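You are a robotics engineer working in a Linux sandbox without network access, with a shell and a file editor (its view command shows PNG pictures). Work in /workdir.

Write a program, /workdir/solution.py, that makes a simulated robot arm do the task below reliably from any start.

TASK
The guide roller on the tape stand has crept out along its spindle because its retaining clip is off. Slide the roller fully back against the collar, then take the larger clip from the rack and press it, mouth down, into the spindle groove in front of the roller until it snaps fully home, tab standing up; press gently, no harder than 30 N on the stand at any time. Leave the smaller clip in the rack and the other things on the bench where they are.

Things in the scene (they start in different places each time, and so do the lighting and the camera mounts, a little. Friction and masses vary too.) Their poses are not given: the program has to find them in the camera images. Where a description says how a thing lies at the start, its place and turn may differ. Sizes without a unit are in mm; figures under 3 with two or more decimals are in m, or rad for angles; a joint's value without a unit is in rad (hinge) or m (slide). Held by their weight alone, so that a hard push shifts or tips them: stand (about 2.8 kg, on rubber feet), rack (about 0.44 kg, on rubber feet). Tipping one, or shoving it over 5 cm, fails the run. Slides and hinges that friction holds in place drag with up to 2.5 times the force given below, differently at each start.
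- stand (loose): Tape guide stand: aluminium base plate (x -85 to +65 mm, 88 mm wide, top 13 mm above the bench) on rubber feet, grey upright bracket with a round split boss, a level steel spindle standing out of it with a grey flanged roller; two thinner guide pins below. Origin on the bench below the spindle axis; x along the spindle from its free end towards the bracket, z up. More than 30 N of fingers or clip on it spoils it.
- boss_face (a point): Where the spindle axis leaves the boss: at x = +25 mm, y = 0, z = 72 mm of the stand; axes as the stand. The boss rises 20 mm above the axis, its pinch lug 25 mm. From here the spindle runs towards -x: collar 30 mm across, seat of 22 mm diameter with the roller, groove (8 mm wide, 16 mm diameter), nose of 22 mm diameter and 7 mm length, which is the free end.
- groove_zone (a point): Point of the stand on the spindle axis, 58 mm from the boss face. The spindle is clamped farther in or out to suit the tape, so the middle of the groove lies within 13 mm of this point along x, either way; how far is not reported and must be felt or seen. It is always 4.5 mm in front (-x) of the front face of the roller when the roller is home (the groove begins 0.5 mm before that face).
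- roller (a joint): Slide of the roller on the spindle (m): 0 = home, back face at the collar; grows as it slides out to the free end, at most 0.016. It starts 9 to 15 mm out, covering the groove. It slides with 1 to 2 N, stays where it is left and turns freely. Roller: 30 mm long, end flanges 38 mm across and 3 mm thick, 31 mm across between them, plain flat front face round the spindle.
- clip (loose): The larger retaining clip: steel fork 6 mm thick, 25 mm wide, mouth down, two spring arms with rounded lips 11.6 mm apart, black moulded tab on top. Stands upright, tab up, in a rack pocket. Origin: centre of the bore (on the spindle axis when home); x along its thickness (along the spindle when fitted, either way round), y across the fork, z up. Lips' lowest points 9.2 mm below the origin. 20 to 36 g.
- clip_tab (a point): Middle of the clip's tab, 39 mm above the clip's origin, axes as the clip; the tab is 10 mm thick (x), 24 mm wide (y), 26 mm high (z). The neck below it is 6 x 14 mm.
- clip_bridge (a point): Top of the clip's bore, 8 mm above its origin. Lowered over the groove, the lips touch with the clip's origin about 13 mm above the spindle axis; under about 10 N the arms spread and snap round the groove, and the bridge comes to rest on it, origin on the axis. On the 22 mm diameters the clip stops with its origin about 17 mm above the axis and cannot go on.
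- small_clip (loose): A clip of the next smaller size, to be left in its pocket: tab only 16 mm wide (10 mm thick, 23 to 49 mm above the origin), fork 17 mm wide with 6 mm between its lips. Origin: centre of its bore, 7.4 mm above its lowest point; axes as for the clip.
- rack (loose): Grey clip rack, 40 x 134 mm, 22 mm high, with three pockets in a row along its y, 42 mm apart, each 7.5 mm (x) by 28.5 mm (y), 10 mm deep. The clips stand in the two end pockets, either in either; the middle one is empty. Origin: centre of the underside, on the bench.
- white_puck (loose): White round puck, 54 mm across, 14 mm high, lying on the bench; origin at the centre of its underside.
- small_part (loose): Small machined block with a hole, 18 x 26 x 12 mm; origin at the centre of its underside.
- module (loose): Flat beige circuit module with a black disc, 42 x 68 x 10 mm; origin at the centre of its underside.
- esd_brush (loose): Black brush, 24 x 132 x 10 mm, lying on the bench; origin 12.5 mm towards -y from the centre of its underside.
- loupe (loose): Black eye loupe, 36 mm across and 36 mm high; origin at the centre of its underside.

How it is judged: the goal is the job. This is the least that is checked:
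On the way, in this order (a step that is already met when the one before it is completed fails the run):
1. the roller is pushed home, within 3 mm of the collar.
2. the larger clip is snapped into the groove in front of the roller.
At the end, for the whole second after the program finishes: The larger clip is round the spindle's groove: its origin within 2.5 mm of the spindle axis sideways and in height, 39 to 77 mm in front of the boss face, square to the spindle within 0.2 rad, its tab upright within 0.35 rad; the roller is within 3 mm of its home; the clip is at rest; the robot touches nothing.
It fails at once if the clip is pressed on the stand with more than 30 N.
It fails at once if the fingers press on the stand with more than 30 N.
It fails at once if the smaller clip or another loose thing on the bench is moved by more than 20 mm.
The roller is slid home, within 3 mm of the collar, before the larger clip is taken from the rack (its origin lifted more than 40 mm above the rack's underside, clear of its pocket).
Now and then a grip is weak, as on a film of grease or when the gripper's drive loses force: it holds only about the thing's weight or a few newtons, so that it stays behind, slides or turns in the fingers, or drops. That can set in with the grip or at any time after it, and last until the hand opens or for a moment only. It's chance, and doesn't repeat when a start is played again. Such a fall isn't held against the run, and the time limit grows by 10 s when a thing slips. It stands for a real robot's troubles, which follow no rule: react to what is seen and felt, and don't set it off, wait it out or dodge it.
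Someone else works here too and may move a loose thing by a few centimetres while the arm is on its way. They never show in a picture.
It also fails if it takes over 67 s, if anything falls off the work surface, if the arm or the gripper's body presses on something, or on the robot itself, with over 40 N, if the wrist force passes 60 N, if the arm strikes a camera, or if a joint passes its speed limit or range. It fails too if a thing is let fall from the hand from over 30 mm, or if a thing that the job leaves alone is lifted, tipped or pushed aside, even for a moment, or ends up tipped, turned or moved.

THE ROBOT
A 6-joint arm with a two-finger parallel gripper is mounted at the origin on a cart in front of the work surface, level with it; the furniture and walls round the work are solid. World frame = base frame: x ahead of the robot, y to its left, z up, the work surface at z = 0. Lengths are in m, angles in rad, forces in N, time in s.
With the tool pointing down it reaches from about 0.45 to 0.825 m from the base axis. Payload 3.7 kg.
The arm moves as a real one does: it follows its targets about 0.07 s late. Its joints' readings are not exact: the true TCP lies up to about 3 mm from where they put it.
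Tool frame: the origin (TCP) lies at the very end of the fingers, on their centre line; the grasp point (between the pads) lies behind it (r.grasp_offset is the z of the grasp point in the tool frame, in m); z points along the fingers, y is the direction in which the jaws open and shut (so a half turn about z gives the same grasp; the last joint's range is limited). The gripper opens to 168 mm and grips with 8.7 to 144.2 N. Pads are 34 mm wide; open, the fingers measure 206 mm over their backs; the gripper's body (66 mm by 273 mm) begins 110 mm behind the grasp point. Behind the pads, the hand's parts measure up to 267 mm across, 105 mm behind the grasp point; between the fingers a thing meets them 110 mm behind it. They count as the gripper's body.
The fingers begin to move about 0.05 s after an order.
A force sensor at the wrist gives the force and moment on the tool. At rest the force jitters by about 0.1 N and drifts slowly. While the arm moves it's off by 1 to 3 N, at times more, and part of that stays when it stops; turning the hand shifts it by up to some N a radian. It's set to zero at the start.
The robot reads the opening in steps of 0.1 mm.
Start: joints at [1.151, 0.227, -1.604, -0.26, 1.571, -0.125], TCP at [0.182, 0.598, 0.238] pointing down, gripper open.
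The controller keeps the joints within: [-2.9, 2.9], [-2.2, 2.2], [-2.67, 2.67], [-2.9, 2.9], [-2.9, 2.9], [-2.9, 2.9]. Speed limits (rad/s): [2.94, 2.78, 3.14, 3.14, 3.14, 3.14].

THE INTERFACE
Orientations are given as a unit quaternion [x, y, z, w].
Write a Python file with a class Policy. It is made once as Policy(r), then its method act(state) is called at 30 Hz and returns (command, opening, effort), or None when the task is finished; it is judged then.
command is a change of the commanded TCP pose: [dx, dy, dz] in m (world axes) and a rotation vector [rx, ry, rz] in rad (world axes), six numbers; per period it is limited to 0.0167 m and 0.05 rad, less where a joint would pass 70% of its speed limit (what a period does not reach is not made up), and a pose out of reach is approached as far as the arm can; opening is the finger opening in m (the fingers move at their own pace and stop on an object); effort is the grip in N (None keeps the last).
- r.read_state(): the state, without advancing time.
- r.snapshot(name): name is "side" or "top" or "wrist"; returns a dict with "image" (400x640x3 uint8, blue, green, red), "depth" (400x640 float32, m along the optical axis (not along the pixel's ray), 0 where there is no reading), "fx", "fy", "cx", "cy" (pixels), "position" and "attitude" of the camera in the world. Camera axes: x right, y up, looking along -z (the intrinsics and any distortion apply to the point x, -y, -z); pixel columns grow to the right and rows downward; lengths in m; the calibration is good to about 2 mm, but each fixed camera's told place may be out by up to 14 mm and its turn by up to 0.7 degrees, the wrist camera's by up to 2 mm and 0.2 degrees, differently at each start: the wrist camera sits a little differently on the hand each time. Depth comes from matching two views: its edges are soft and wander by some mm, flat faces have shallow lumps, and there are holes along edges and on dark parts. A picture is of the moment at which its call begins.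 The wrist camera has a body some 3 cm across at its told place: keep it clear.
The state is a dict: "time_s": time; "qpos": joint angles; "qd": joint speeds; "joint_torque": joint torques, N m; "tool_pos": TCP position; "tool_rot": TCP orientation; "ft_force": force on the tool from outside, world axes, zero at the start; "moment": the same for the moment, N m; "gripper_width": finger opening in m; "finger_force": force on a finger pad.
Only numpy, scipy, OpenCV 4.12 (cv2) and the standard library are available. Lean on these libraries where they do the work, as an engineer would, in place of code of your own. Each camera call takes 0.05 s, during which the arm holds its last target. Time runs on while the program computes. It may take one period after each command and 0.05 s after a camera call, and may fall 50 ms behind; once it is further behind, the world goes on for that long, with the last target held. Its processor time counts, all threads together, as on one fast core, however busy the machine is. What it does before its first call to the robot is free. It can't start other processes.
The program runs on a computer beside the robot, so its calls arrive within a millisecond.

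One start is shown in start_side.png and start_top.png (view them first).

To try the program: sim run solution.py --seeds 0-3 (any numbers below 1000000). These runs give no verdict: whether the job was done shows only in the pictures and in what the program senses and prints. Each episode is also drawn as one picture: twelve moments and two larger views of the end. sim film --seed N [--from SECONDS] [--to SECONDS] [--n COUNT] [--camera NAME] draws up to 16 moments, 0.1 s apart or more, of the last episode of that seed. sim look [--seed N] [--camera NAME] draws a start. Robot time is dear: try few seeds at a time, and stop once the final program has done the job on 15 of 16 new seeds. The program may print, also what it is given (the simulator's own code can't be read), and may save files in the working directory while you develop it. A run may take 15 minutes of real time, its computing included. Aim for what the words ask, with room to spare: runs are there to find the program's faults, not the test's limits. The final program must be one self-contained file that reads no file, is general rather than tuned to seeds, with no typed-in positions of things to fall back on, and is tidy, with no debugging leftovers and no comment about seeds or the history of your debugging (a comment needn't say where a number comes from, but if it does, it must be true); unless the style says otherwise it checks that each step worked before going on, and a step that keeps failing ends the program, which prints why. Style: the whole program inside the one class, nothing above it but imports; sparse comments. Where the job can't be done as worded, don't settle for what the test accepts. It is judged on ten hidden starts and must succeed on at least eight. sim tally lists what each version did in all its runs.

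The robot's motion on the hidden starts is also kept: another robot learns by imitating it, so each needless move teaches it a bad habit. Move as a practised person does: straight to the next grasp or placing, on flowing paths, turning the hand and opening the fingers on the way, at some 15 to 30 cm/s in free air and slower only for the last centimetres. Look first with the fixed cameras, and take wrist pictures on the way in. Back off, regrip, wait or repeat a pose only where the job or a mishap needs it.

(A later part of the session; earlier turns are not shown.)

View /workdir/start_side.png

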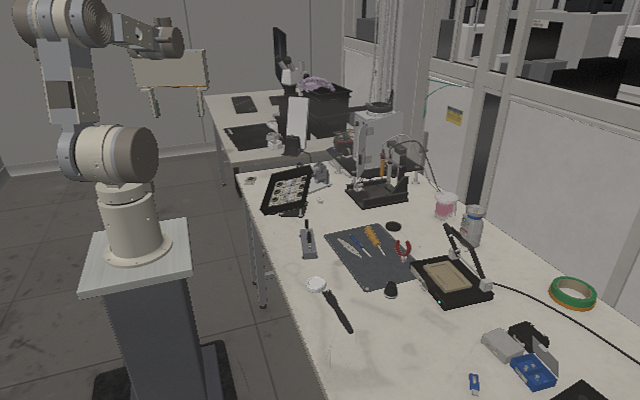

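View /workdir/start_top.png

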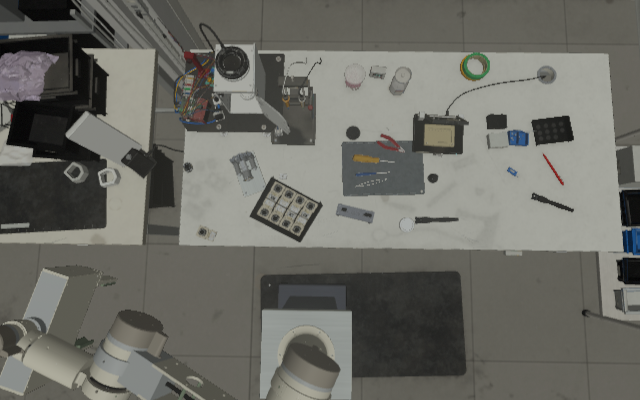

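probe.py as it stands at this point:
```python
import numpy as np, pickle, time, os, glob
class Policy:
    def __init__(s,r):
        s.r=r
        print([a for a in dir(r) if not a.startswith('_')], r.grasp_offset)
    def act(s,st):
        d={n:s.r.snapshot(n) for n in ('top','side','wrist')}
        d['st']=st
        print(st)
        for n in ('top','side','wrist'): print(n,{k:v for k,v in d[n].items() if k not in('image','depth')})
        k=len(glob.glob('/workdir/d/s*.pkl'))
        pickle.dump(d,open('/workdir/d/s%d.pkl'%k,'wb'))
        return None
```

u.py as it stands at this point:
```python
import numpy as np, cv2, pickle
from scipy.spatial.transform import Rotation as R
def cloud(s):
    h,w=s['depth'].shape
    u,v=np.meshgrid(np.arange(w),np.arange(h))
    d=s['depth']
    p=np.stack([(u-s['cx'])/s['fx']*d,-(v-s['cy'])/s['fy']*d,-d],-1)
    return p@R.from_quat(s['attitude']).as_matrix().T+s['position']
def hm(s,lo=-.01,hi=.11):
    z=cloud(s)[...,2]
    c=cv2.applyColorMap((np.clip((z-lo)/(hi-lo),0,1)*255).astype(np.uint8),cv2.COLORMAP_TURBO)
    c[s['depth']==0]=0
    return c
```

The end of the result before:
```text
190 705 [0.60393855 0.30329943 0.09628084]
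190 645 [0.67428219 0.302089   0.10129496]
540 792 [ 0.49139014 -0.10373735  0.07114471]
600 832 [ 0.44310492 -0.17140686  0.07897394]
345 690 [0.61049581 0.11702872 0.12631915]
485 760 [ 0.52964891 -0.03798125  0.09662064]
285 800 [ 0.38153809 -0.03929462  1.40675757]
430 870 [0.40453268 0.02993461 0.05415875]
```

```bash
cd /workdir; cat > probe.py <<'E'
import numpy as np, pickle
from scipy.spatial.transform import Rotation as R
class Policy:
    def __init__(s,r):
        s.r=r; s.g=None; s.w=.168; s.out=[]
    def act(s,st):
        s.st=st
        if s.g is None:
            s.p=st['tool_pos'].copy(); s.R=R.from_quat(st['tool_rot']); s.g=s.run()
        return next(s.g,None)
    def go(s,p,yaw,T,w=None):
        if w is not None: s.w=w
        p0=s.p.copy();R0=s.R;R1=R.from_euler('z',yaw,degrees=True)*R.from_euler('x',np.pi)
        rv=(R1*R0.inv()).as_rotvec();n=int(T*30)
        for i in range(1,n+1):
            t=i/n;t=t*t*(3-2*t)
            q=p0+(np.array(p)-p0)*t;Q=R.from_rotvec(rv*t)*R0
            c=np.r_[q-s.p,(Q*s.R.inv()).as_rotvec()];s.p=q;s.R=Q
            yield c,s.w,None
        for i in range(10): yield np.zeros(6),s.w,None
        d=s.r.snapshot('wrist');d['st']=s.st;s.out.append(d)
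        print(s.st['time_s'],s.st['tool_pos']-p,s.st['qpos'].round(2),s.st['gripper_width'],s.st['ft_force'].round(2))
    def run(s):
        yield from s.go([.45,.4,.22],90,1.8,.1)
        yield from s.go([.59,.30,.18],90,1.2,.03)
        yield from s.go([.59,.30,.12],90,1,.0)
        yield from s.go([.57,.30,.12],0,1.8,.06)
        yield from s.go([.55,.30,.12],0,.6,.028)
        yield from s.go([.55,.30,.2],45,1,.06)
        yield from s.go([.47,-.13,.2],55,2,.06)
        yield from s.go([.455,-.165,.12],55,1,.04)
        yield from s.go([.455,-.165,.12],-35,1.8,.06)
        pickle.dump(s.out,open('d/w1.pkl','wb'))
E
sim run probe.py --seeds 1; python3 - <<'E'
from u import *
o=pickle.load(open('d/w1.pkl','rb'))
im=[np.hstack([d['image'],hm(d,0,.14)]) for d in o]
cv2.imwrite('a.png',np.vstack(im[:3]));cv2.imwrite('b.png',np.vstack(im[3:6]));cv2.imwrite('c.png',np.vstack(im[6:]))
E
```

View /workdir/a.png

View /workdir/b.png

View /workdir/c.png

```text
seed 1: ran (16.95 s)
  peaks (forces smoothed over 0.04 s; joint_speed as a share of its limit): {'wrist_N': 1.83, 'joint_speed': 0.42}
  printed:
    2.1333 [-0.00018384  0.00068658  0.00091858] [ 0.6   0.18 -1.72 -0.33  1.57 -0.97] 0.099953 [-0.03  0.35  0.06]
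    3.7167 [0.0002633  0.00086058 0.00156655] [ 0.35  0.39 -1.58 -0.4   1.57 -1.22] 0.029975 [ 0.07  0.2  -0.03]
    5.1 [0.00010625 0.00042092 0.00068583] [ 0.35  0.47 -1.66 -0.56  1.57 -1.22] 0.000436 [ 0.18  0.38 -0.02]
    7.2833 [0.00036572 0.00037381 0.00111674] [ 0.36  0.42 -1.73 -0.59  1.57  0.36] 0.05995 [-0.49 -0.07  0.  ]
    8.2667 [-0.00012295  0.00062745  0.00082557] [ 0.38  0.38 -1.8  -0.61  1.57  0.38] 0.028013000000000003 [-0.66  0.03 -0.16]
    9.65 [0.00028616 0.00042446 0.00100087] [ 0.37  0.27 -1.68 -0.37  1.57 -0.41] 0.05995 [-0.17 -0.17 -0.12]
    12.0333 [0.00033977 0.00103744 0.00102542] [-0.43 -0.15 -2.12 -0.4   1.57 -1.39] 0.05995 [ 0.08 -0.12  0.1 ]
    13.4167 [0.0001095  0.00033125 0.00106216] [-0.51 -0.01 -2.28 -0.7   1.57 -1.47] 0.040003000000000004 [-0.13  0.01  0.17]
    15.6 [0.00042159 0.00038234 0.00126851] [-0.51 -0.01 -2.28 -0.7   1.57  0.1 ] 0.05995 [-1.02  0.26 -0.1 ]
seed 1 drawn, picture: /workdir/pics/film_7_1.png
1 run
```

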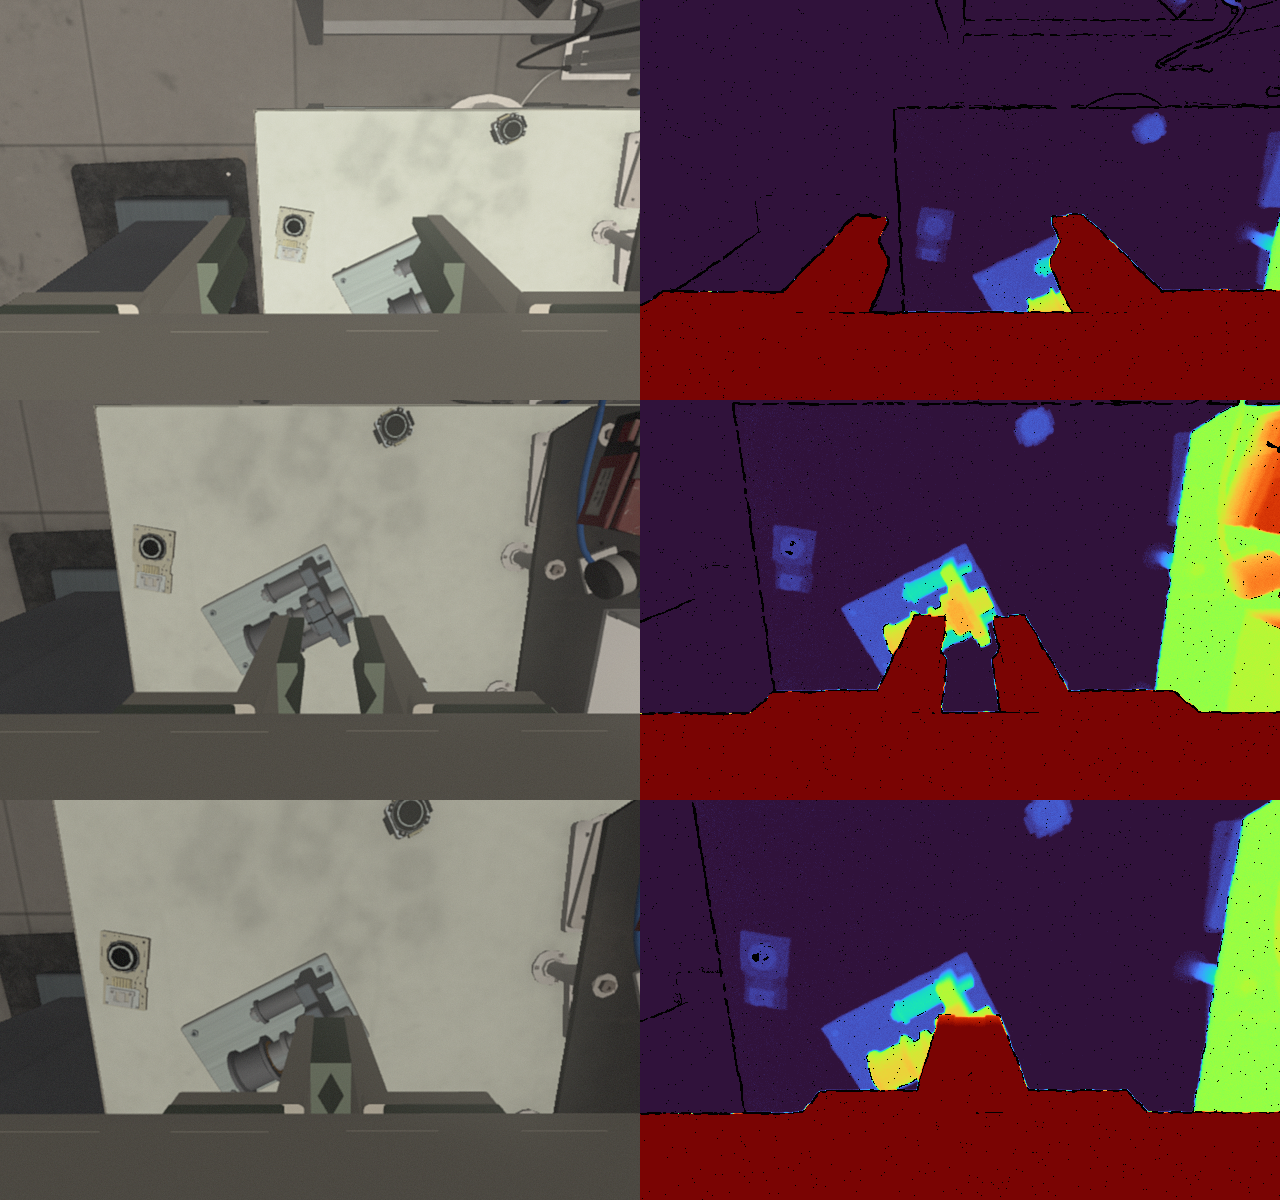

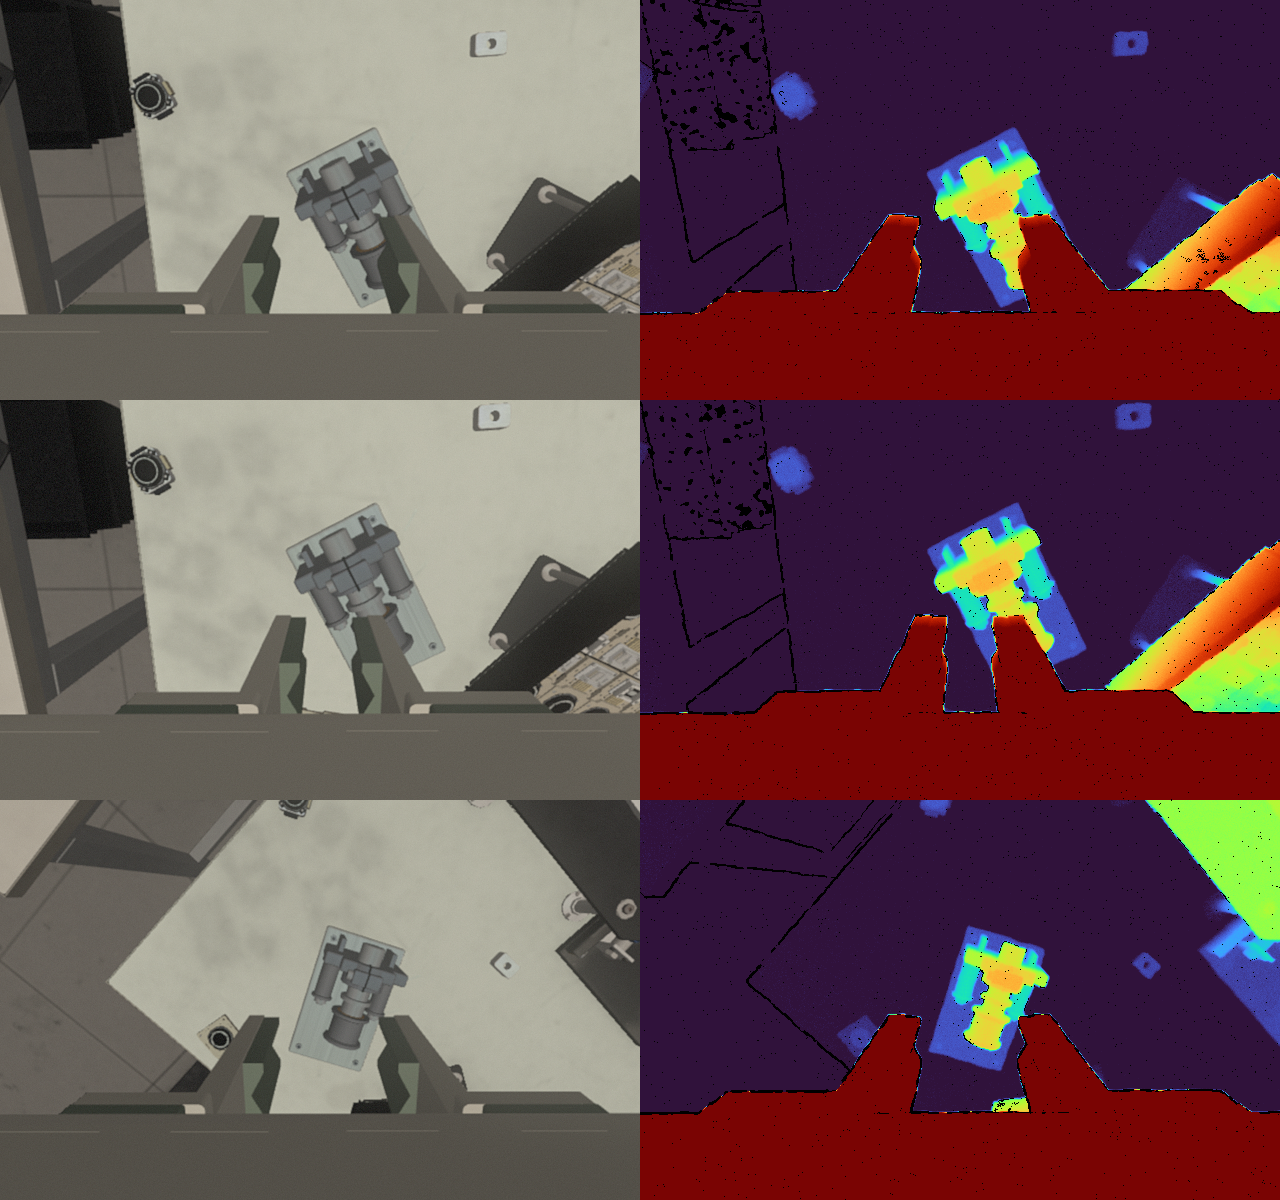

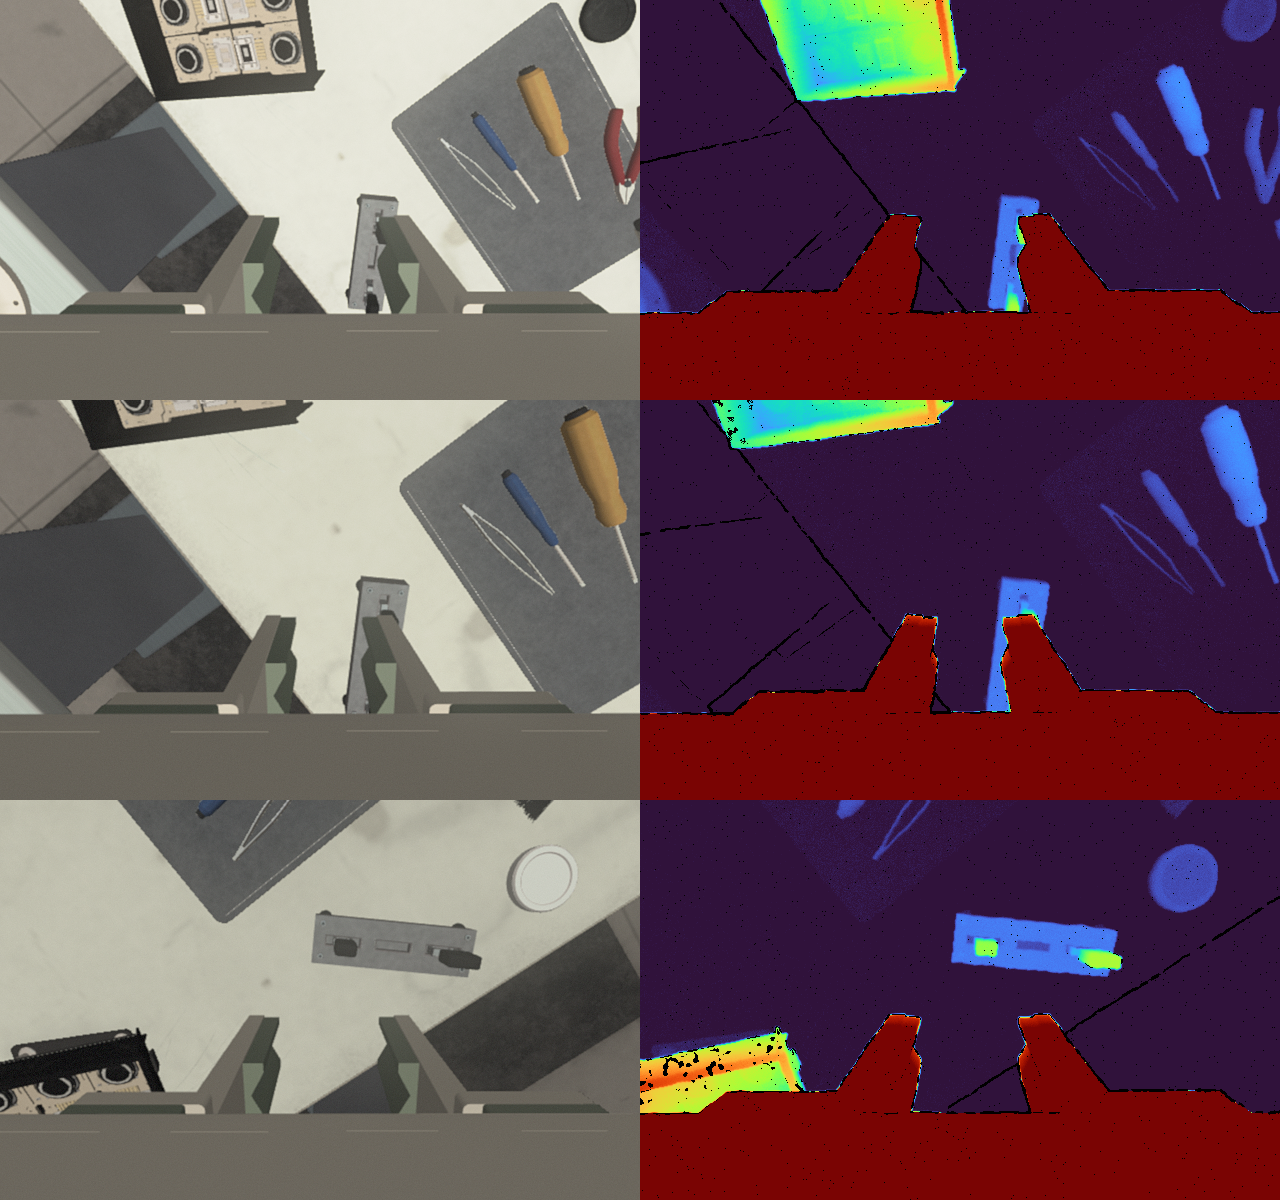

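```bash
cd /workdir; python3 - <<'E'
from u import *
for i in range(6): print(i,pickle.load(open(f'd/s{i}.pkl','rb'))['top']['position'])
o=pickle.load(open('d/w1.pkl','rb'))
z=lambda im,a,b,c,d,f:cv2.resize(im[a:b,c:d],None,fx=f,fy=f,interpolation=cv2.INTER_CUBIC)
cv2.imwrite('a.png',np.vstack([np.hstack([z(o[5]['image'],115,275,260,420,5),z(o[2]['image'],140,300,200,360,5)]),np.hstack([z(o[1]['image'],200,360,250,410,5),z(o[8]['image'],70,230,325,485,5)])]))
np.set_printoptions(suppress=True,precision=1,linewidth=200)
for k in (0,2):
    d=o[k];st=d['st'];Rt=R.from_quat(st['tool_rot'])
    print('cam',Rt.inv().apply(d['position']-st['tool_pos'])*1000,(Rt.inv()*R.from_quat(d['attitude'])).as_matrix().round(3).tolist())
    P=Rt.inv().apply(cloud(d).reshape(-1,3)-st['tool_pos'])*1000
    P=P[(d['depth'].ravel()>0)&(P[:,2]<10)&(P[:,2]>-130)]
    ims=[]
    for a,b in((1,2),(0,2),(1,0)):
        im=np.full((700,700,3),255,np.uint8)
        for g in range(-140,140,10):
            cv2.line(im,(350+g*4,0),(350+g*4,700),(220,220,220) if g else (0,0,255));cv2.line(im,(0,550+g*4),(700,550+g*4),(220,220,220) if g else (0,0,255))
        u=(350+P[:,a]*4).astype(int);v=(550+P[:,b]*4).astype(int);m=(u>=0)&(u<700)&(v>=0)&(v<700)
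        im[v[m],u[m]]=0;ims.append(im)
    cv2.imwrite(f'f{k}.png',np.hstack(ims))
cv2.imwrite('b.png',np.vstack([cv2.imread('f0.png'),cv2.imread('f2.png')]))
E
```

View /workdir/a.png

View /workdir/b.png

View /workdir/pics/film_7_1.png

```text
0 [ 0.39585752 -0.03922271  1.3999868 ]
1 [ 0.38153809 -0.03929462  1.40675757]
2 [ 0.39837101 -0.02027349  1.37978631]
3 [ 0.38825303 -0.02794421  1.3689506 ]
4 [ 0.36767945 -0.03179167  1.39573043]
5 [ 0.39177793 -0.02990782  1.3619806 ]
cam [  87.9   -3.7 -220. ] [[-0.0, 0.965, 0.261], [1.0, 0.0, 0.0], [0.0, 0.261, -0.965]]
cam [  87.9   -3.7 -220. ] [[-0.0, 0.965, 0.261], [1.0, 0.0, 0.0], [0.0, 0.261, -0.965]]
```

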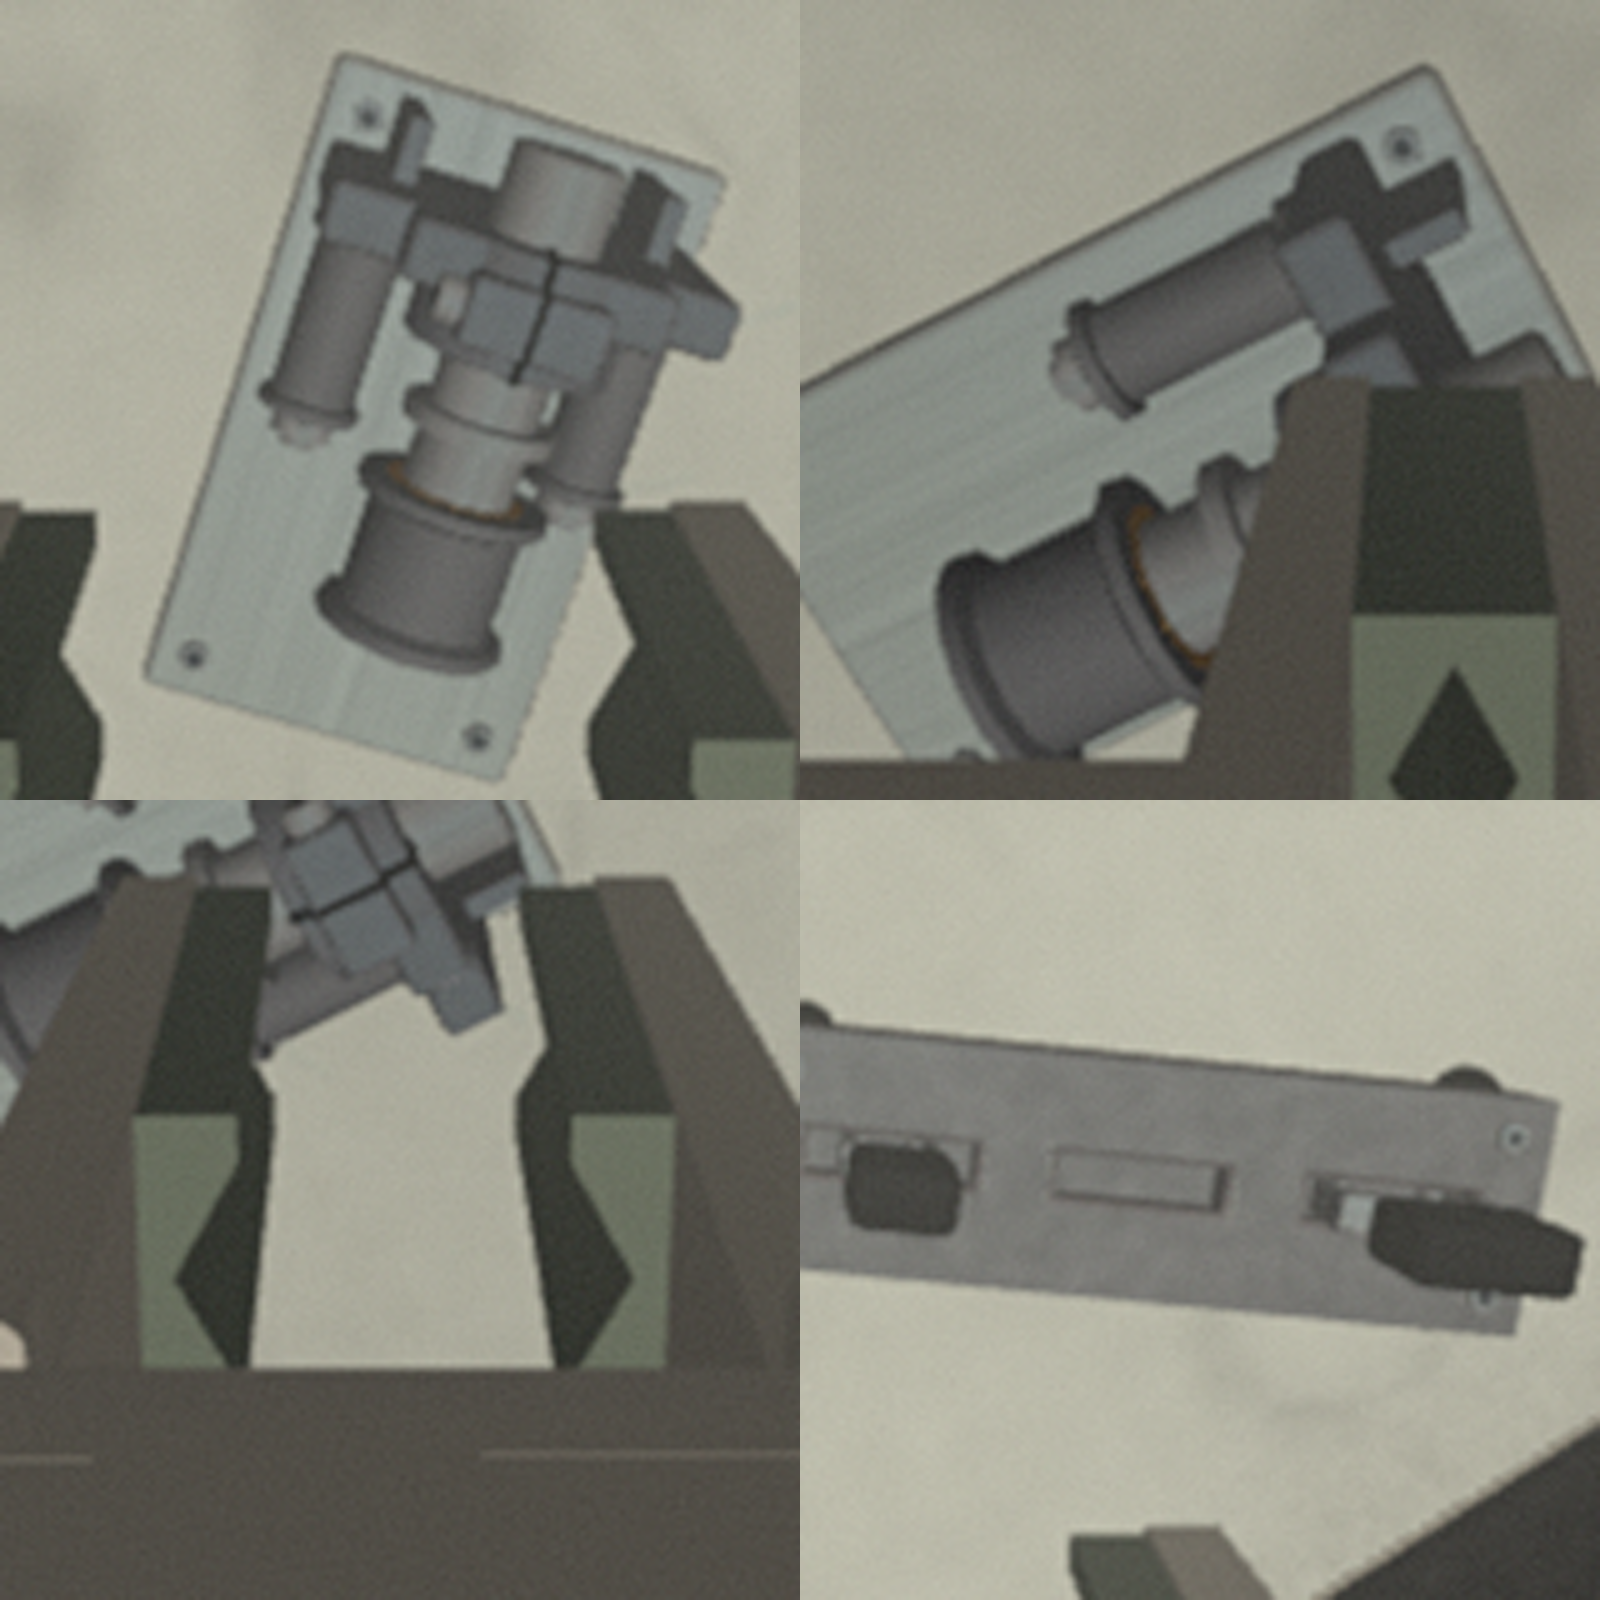

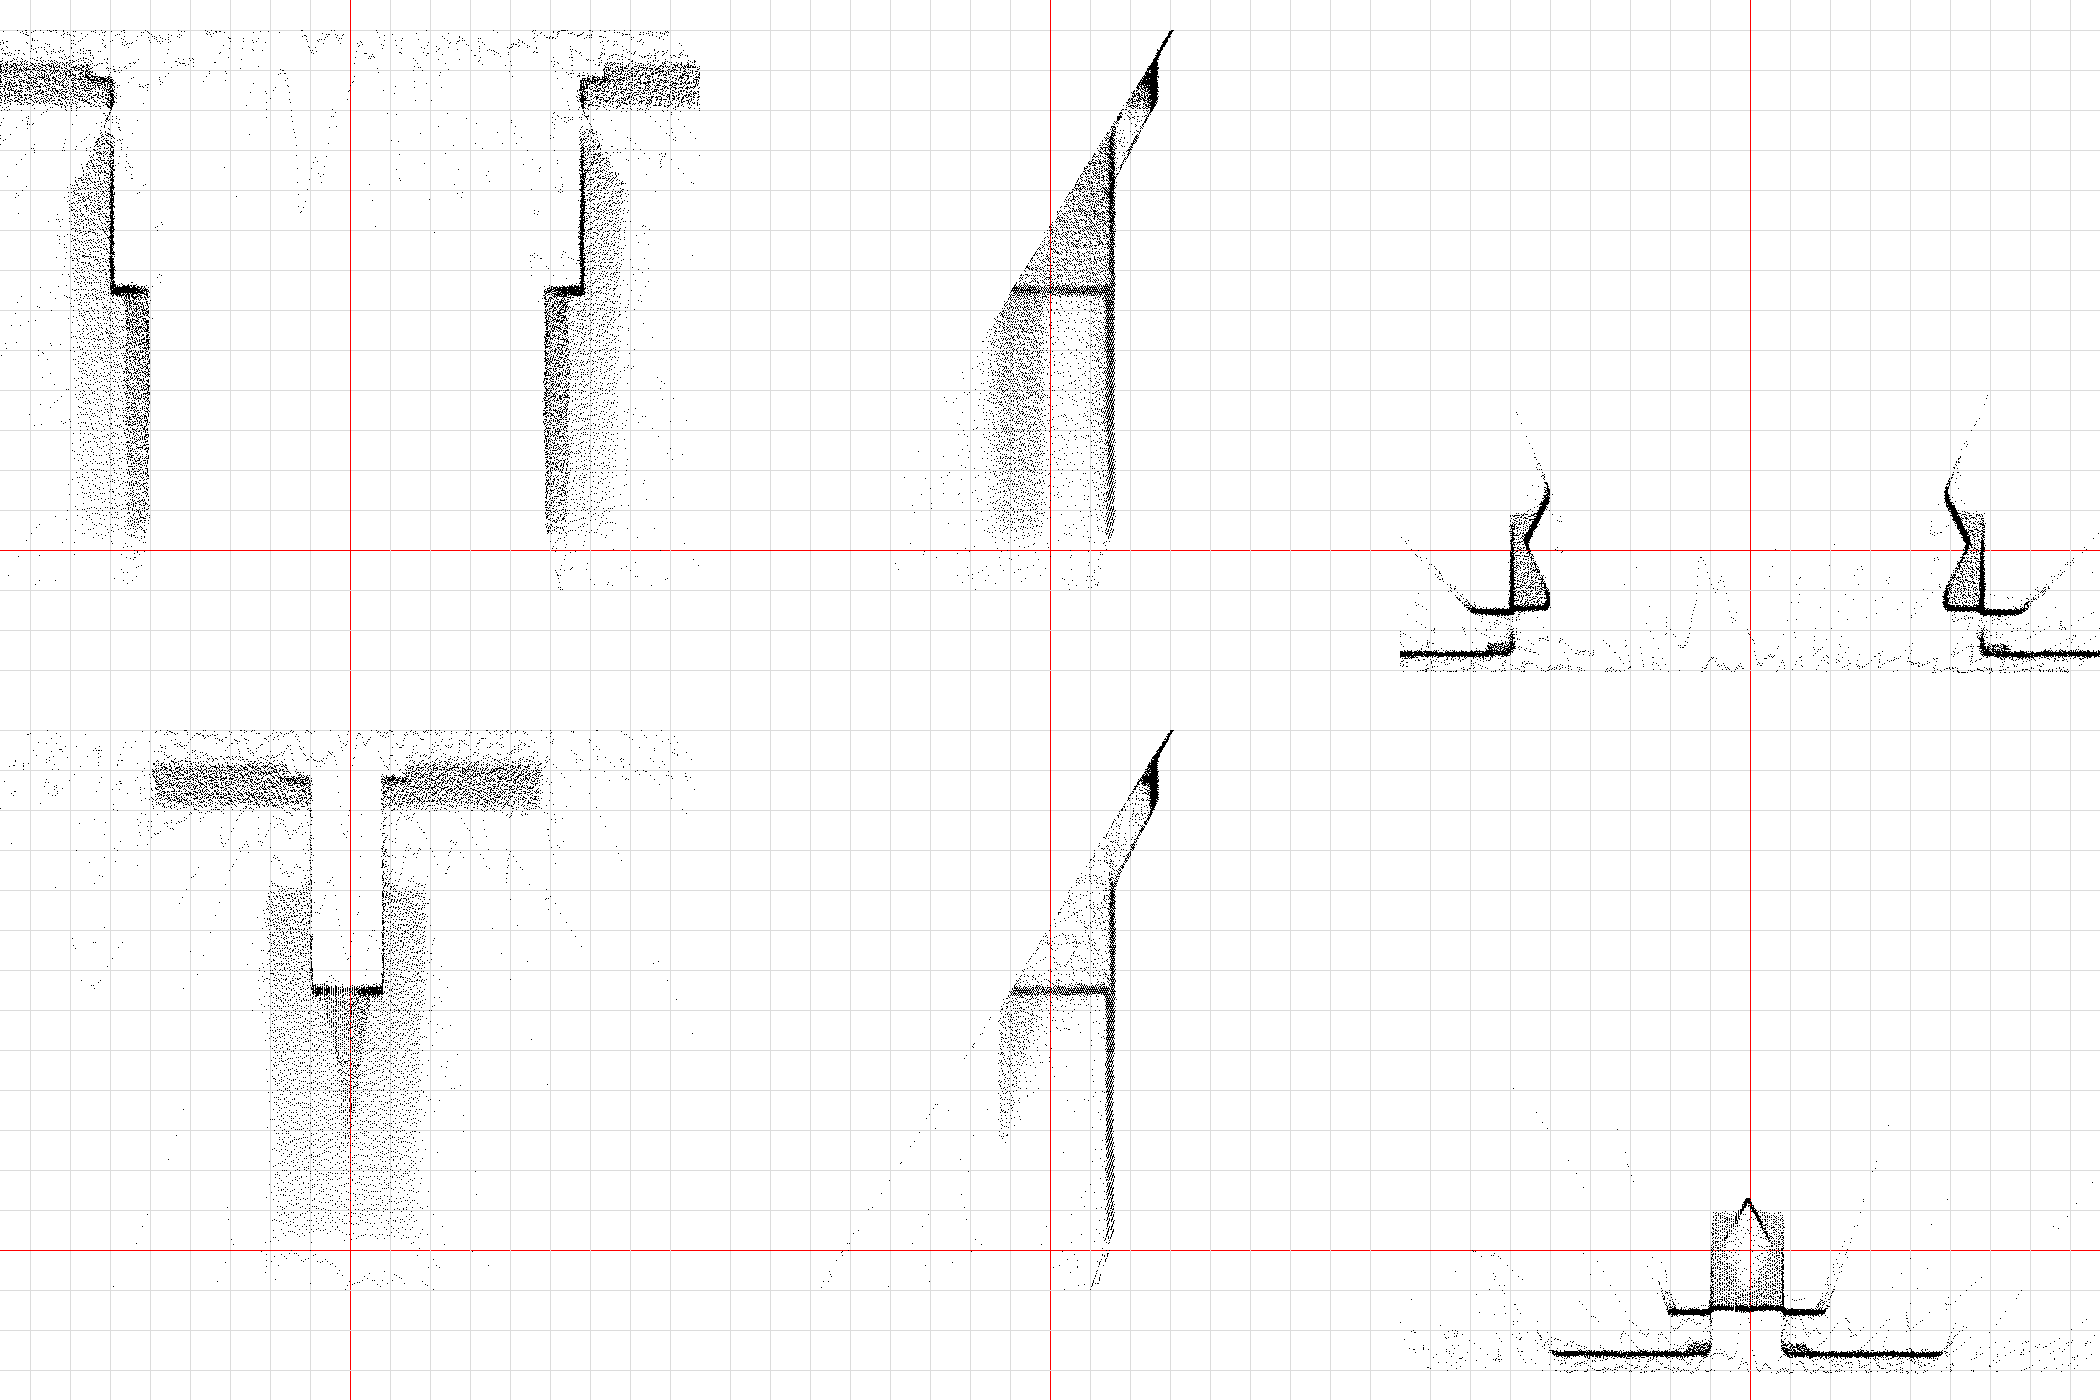

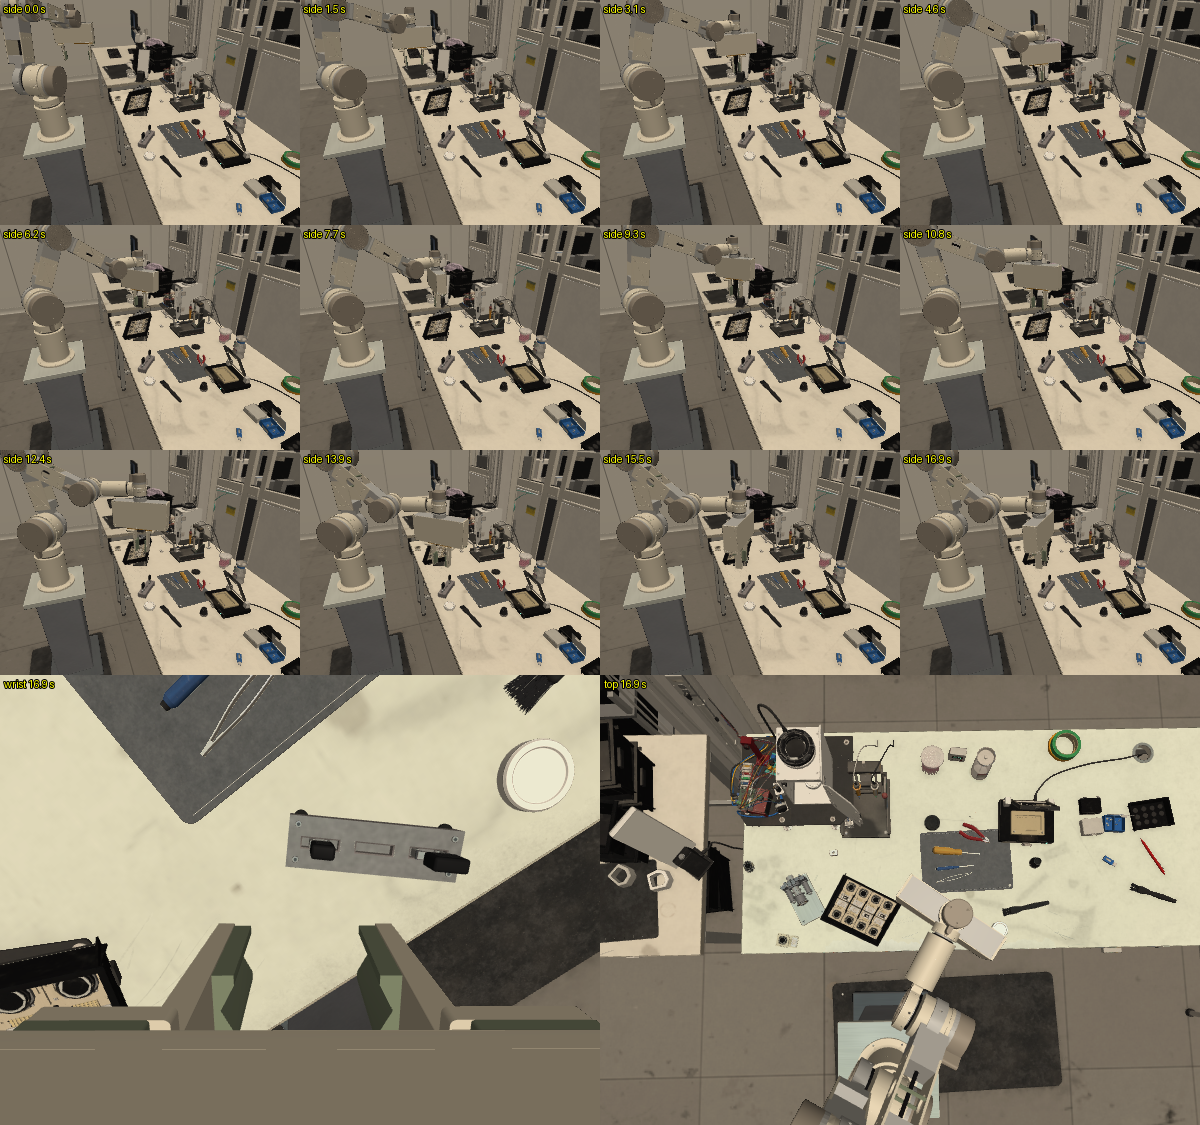

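```bash
cd /workdir; cat > m.py <<'E'
from u import *
o=pickle.load(open('d/w1.pkl','rb'))
d=o[5];P=cloud(d);ok=d['depth']>0
m=ok&(P[...,2]>.008)&(P[...,2]<.11)&(np.hypot(P[...,0]-.58,P[...,1]-.31)<.1)
m=cv2.morphologyEx(m.astype(np.uint8),cv2.MORPH_OPEN,np.ones((3,3)))>0
b=m&(P[...,2]<.017)
(c,wh,a)=cv2.minAreaRect((P[b][:,:2]*1000).astype(np.float32));print(c,wh,a)
yaw=np.radians(a if wh[0]>wh[1] else a-90);print(yaw)
Rz=R.from_euler('z',yaw);org=np.r_[c,0]+Rz.apply([10,0,0])
ims=[]
for ks in ([5],[1,2],[3,4]):
  Q=np.vstack([Rz.inv().apply(cloud(o[k])[o[k]['depth']>0]*1000-org) for k in ks])
  print('bench',np.median(Q[(abs(Q[:,2])<6)&(np.hypot(Q[:,0],Q[:,1])<150),2]))
  Q=Q[(abs(Q[:,0])<90)&(abs(Q[:,1])<60)&(Q[:,2]<105)]
  row=[]
  for a,b,H,v0 in((0,1,500,250),(0,2,500,450),(1,2,500,450)):
    im=np.full((H,720,3),255,np.uint8)
    for g in range(-140,140,10):
        cv2.line(im,(360+g*4,0),(360+g*4,700),(220,220,220) if g else (0,0,255));cv2.line(im,(0,v0+g*4),(720,v0+g*4),(220,220,220) if g else (0,0,255))
    u=(360+Q[:,a]*4).astype(int);v=(v0-Q[:,b]*4).astype(int)
    col=cv2.applyColorMap(np.clip(Q[:,2]*2.5,0,255).astype(np.uint8)[:,None],cv2.COLORMAP_TURBO)[:,0]
    for i in np.argsort(Q[:,2]): 
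        if b==1: cv2.circle(im,(u[i],v[i]),2,col[i].tolist(),-1)
        elif 0<=v[i]<H and 0<=u[i]<720: im[v[i],u[i]]=0
    row.append(im if a==0 else im[:,110:610])
  ims.append(np.hstack(row))
cv2.imwrite('a.png',np.vstack(ims))
E
python3 m.py
```

View /workdir/a.png

```text
(558.1369018554688, 264.4118957519531) (119.21228790283203, 102.1340103149414) 27.281740188598633
0.47615619196470493
bench -1.4148272048246646
bench -0.9801186096004555
bench -1.357334305206792
```

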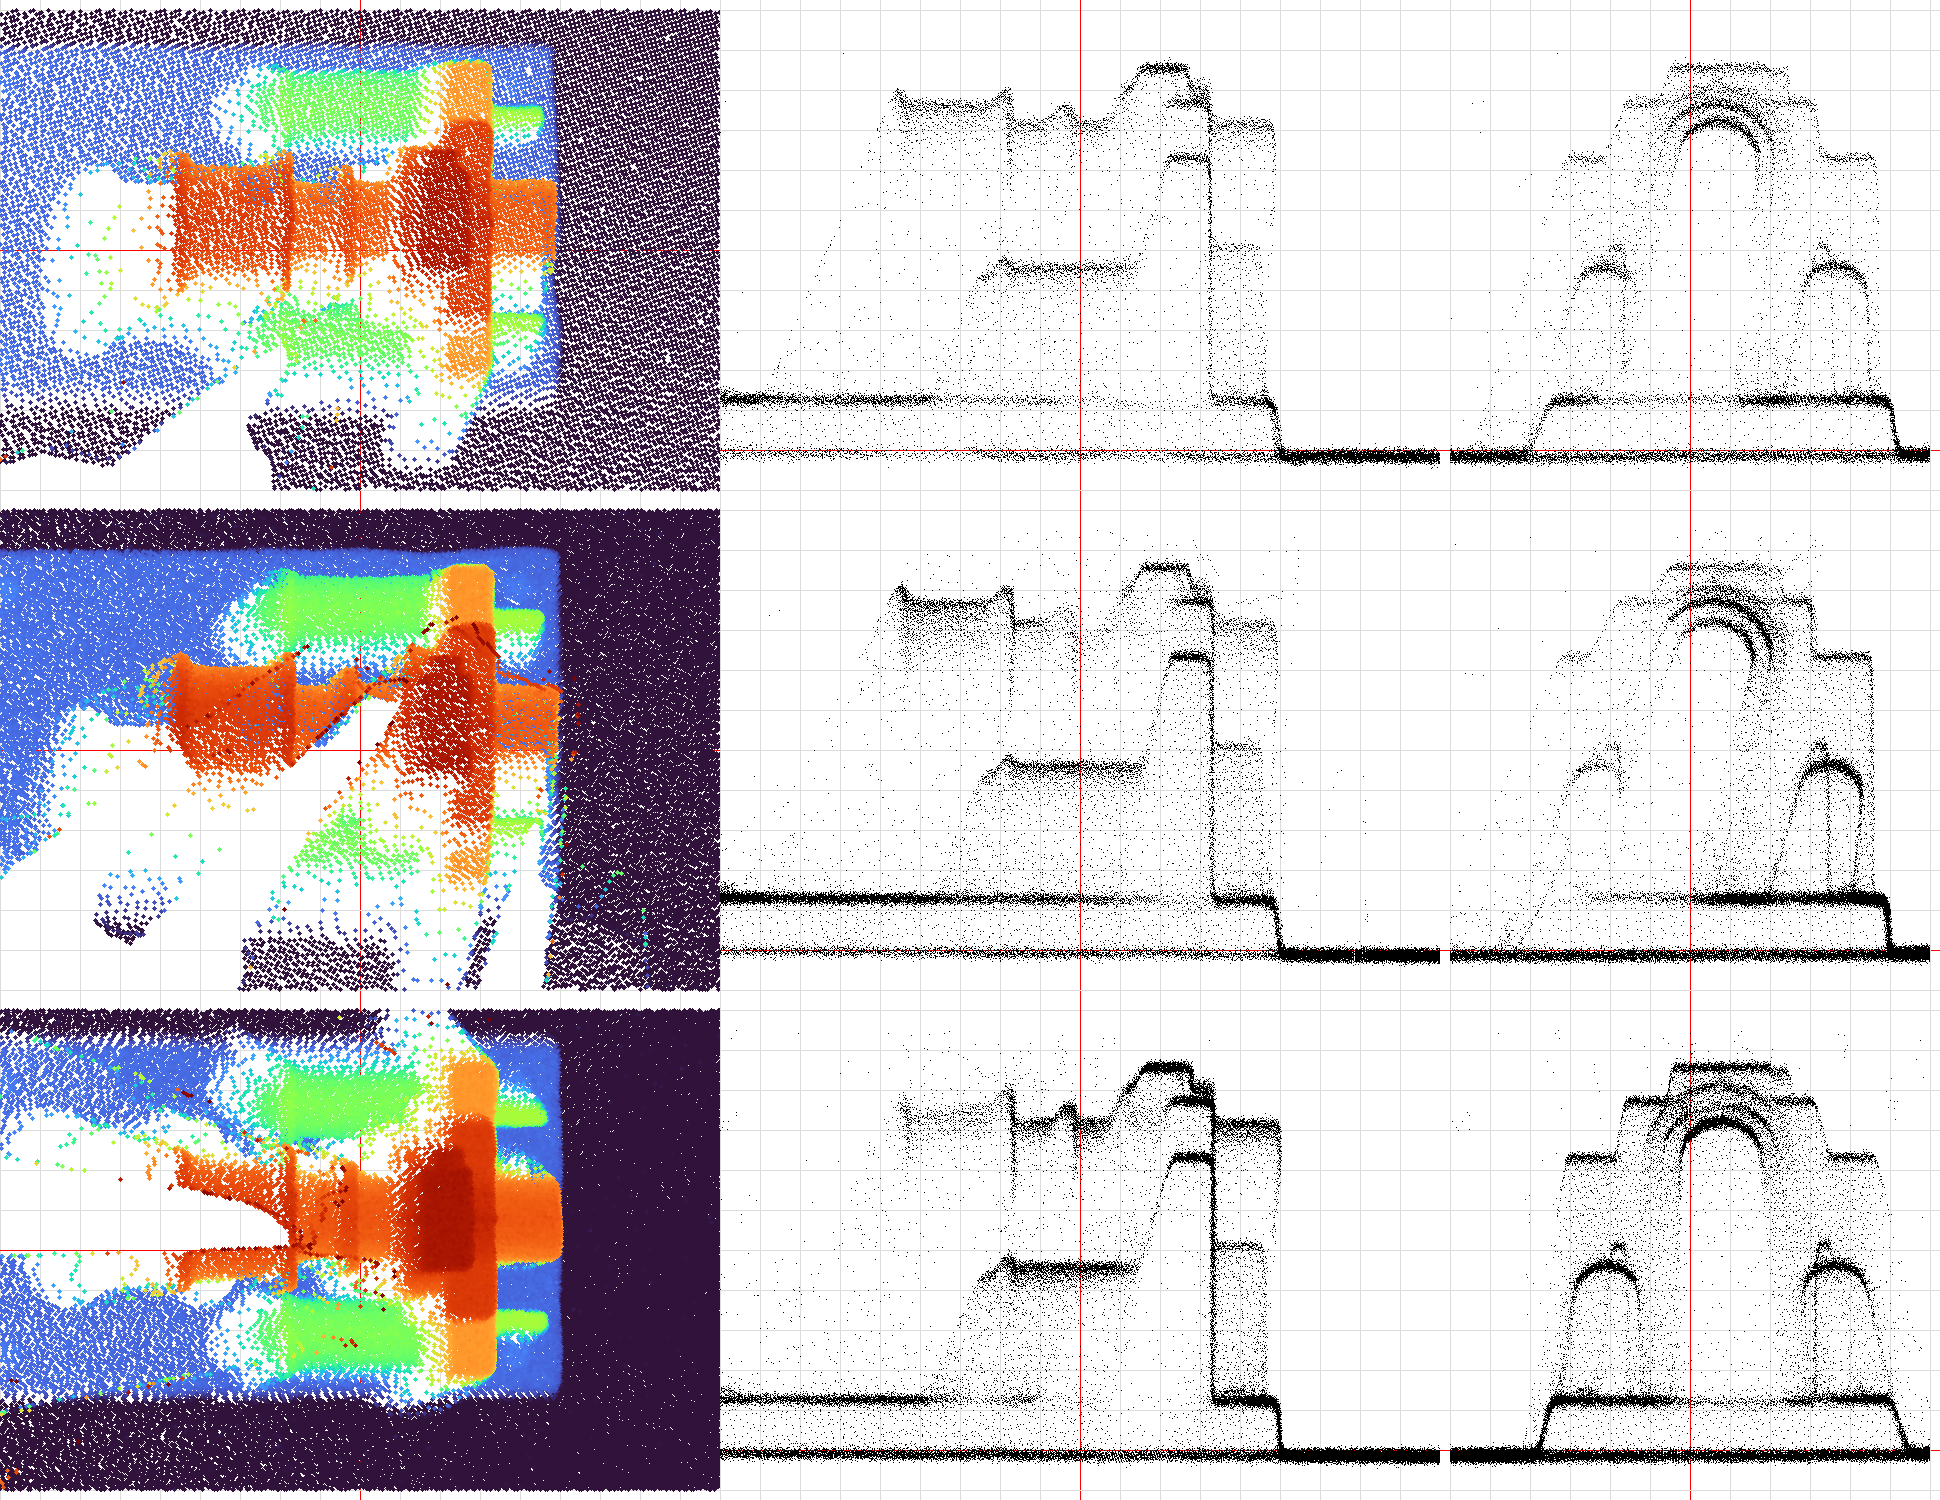

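```bash
cd /workdir; python3 - <<'E'
from u import *
np.set_printoptions(suppress=True,precision=2,linewidth=200)
def cal(d,st):
    Rt=R.from_quat(st['tool_rot']);w=st['gripper_width']*500
    P=Rt.inv().apply(cloud(d).reshape(-1,3)-st['tool_pos'])*1000
    P=P[(d['depth'].ravel()>0)];out=[]
    for s in(1,-1):
        x,y,z=P[:,0],P[:,1]*s-w,P[:,2]
        out.append([np.median(x[(abs(x-17)<5)&(abs(y-14)<2.5)&(z>-35)&(z<-8)]),np.median(x[(abs(x-17)<5)&(abs(y-14)<2.5)&(z>-75)&(z<-45)]),np.median(x[(abs(x-17)<5)&(abs(y-4.5)<2)&(z>-55)&(z<-8)]),np.median(y[(abs(y-9)<4)&(abs(x-6)<6)&(z>-90)&(z<-72)]),np.median(z[(abs(z+65)<5)&(abs(y-6)<1.5)&(abs(x-8)<4)])])
    print(np.array(out).T.ravel())
for i in range(6):
    d=pickle.load(open(f'd/s{i}.pkl','rb'));cal(d['wrist'],d['st'])
print()
for d in pickle.load(open('d/w1.pkl','rb')): cal(d,d['st'])
E
```

```text
[ 16.26  16.37  16.11  16.42  15.16  15.23   9.76   8.15 -64.66 -65.15]
[ 14.65  14.77  14.64  14.81  13.47  13.79   9.88   8.   -63.93 -63.74]
[ 15.22  14.96  15.41  15.24  14.33  14.06  10.12   7.68 -64.75 -65.34]
[ 15.72  15.61  15.7   15.64  14.51  14.4    8.02   9.38 -64.83 -64.82]
[ 17.63  18.01  17.49  17.7   16.51  16.84   9.98   7.64 -63.59 -64.1 ]
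[ 16.85  16.47  16.91  16.82  15.87  15.6    9.39   7.99 -63.12 -63.18]

[ 15.58  15.38  15.59  15.56  14.83  14.61   8.03   9.55 -64.87 -64.87]
[ 15.44  15.42  15.5   15.55  14.42  14.35   8.06   9.3  -64.9  -64.78]
[ 15.44  15.51  15.63  15.64  14.5   14.6    8.     9.36 -64.82 -64.89]
[ 15.64  15.6   15.68  15.63  14.48  14.47   7.99   9.34 -64.91 -64.78]
[ 15.36  15.29  15.49  15.49  14.56  14.47   7.85   9.47 -64.9  -64.82]
[ 15.78  15.57  15.73  15.51  14.51  14.57   8.02   9.45 -64.87 -64.85]
[ 15.77  15.72  15.73  15.46  14.46  14.39   7.95   9.47 -64.84 -64.84]
[ 15.54  15.6   15.66  15.5   14.54  14.4    8.27   9.47 -64.81 -64.91]
[ 15.7   15.63  15.55  15.52  14.46  14.38   8.     9.37 -64.79 -64.74]
```

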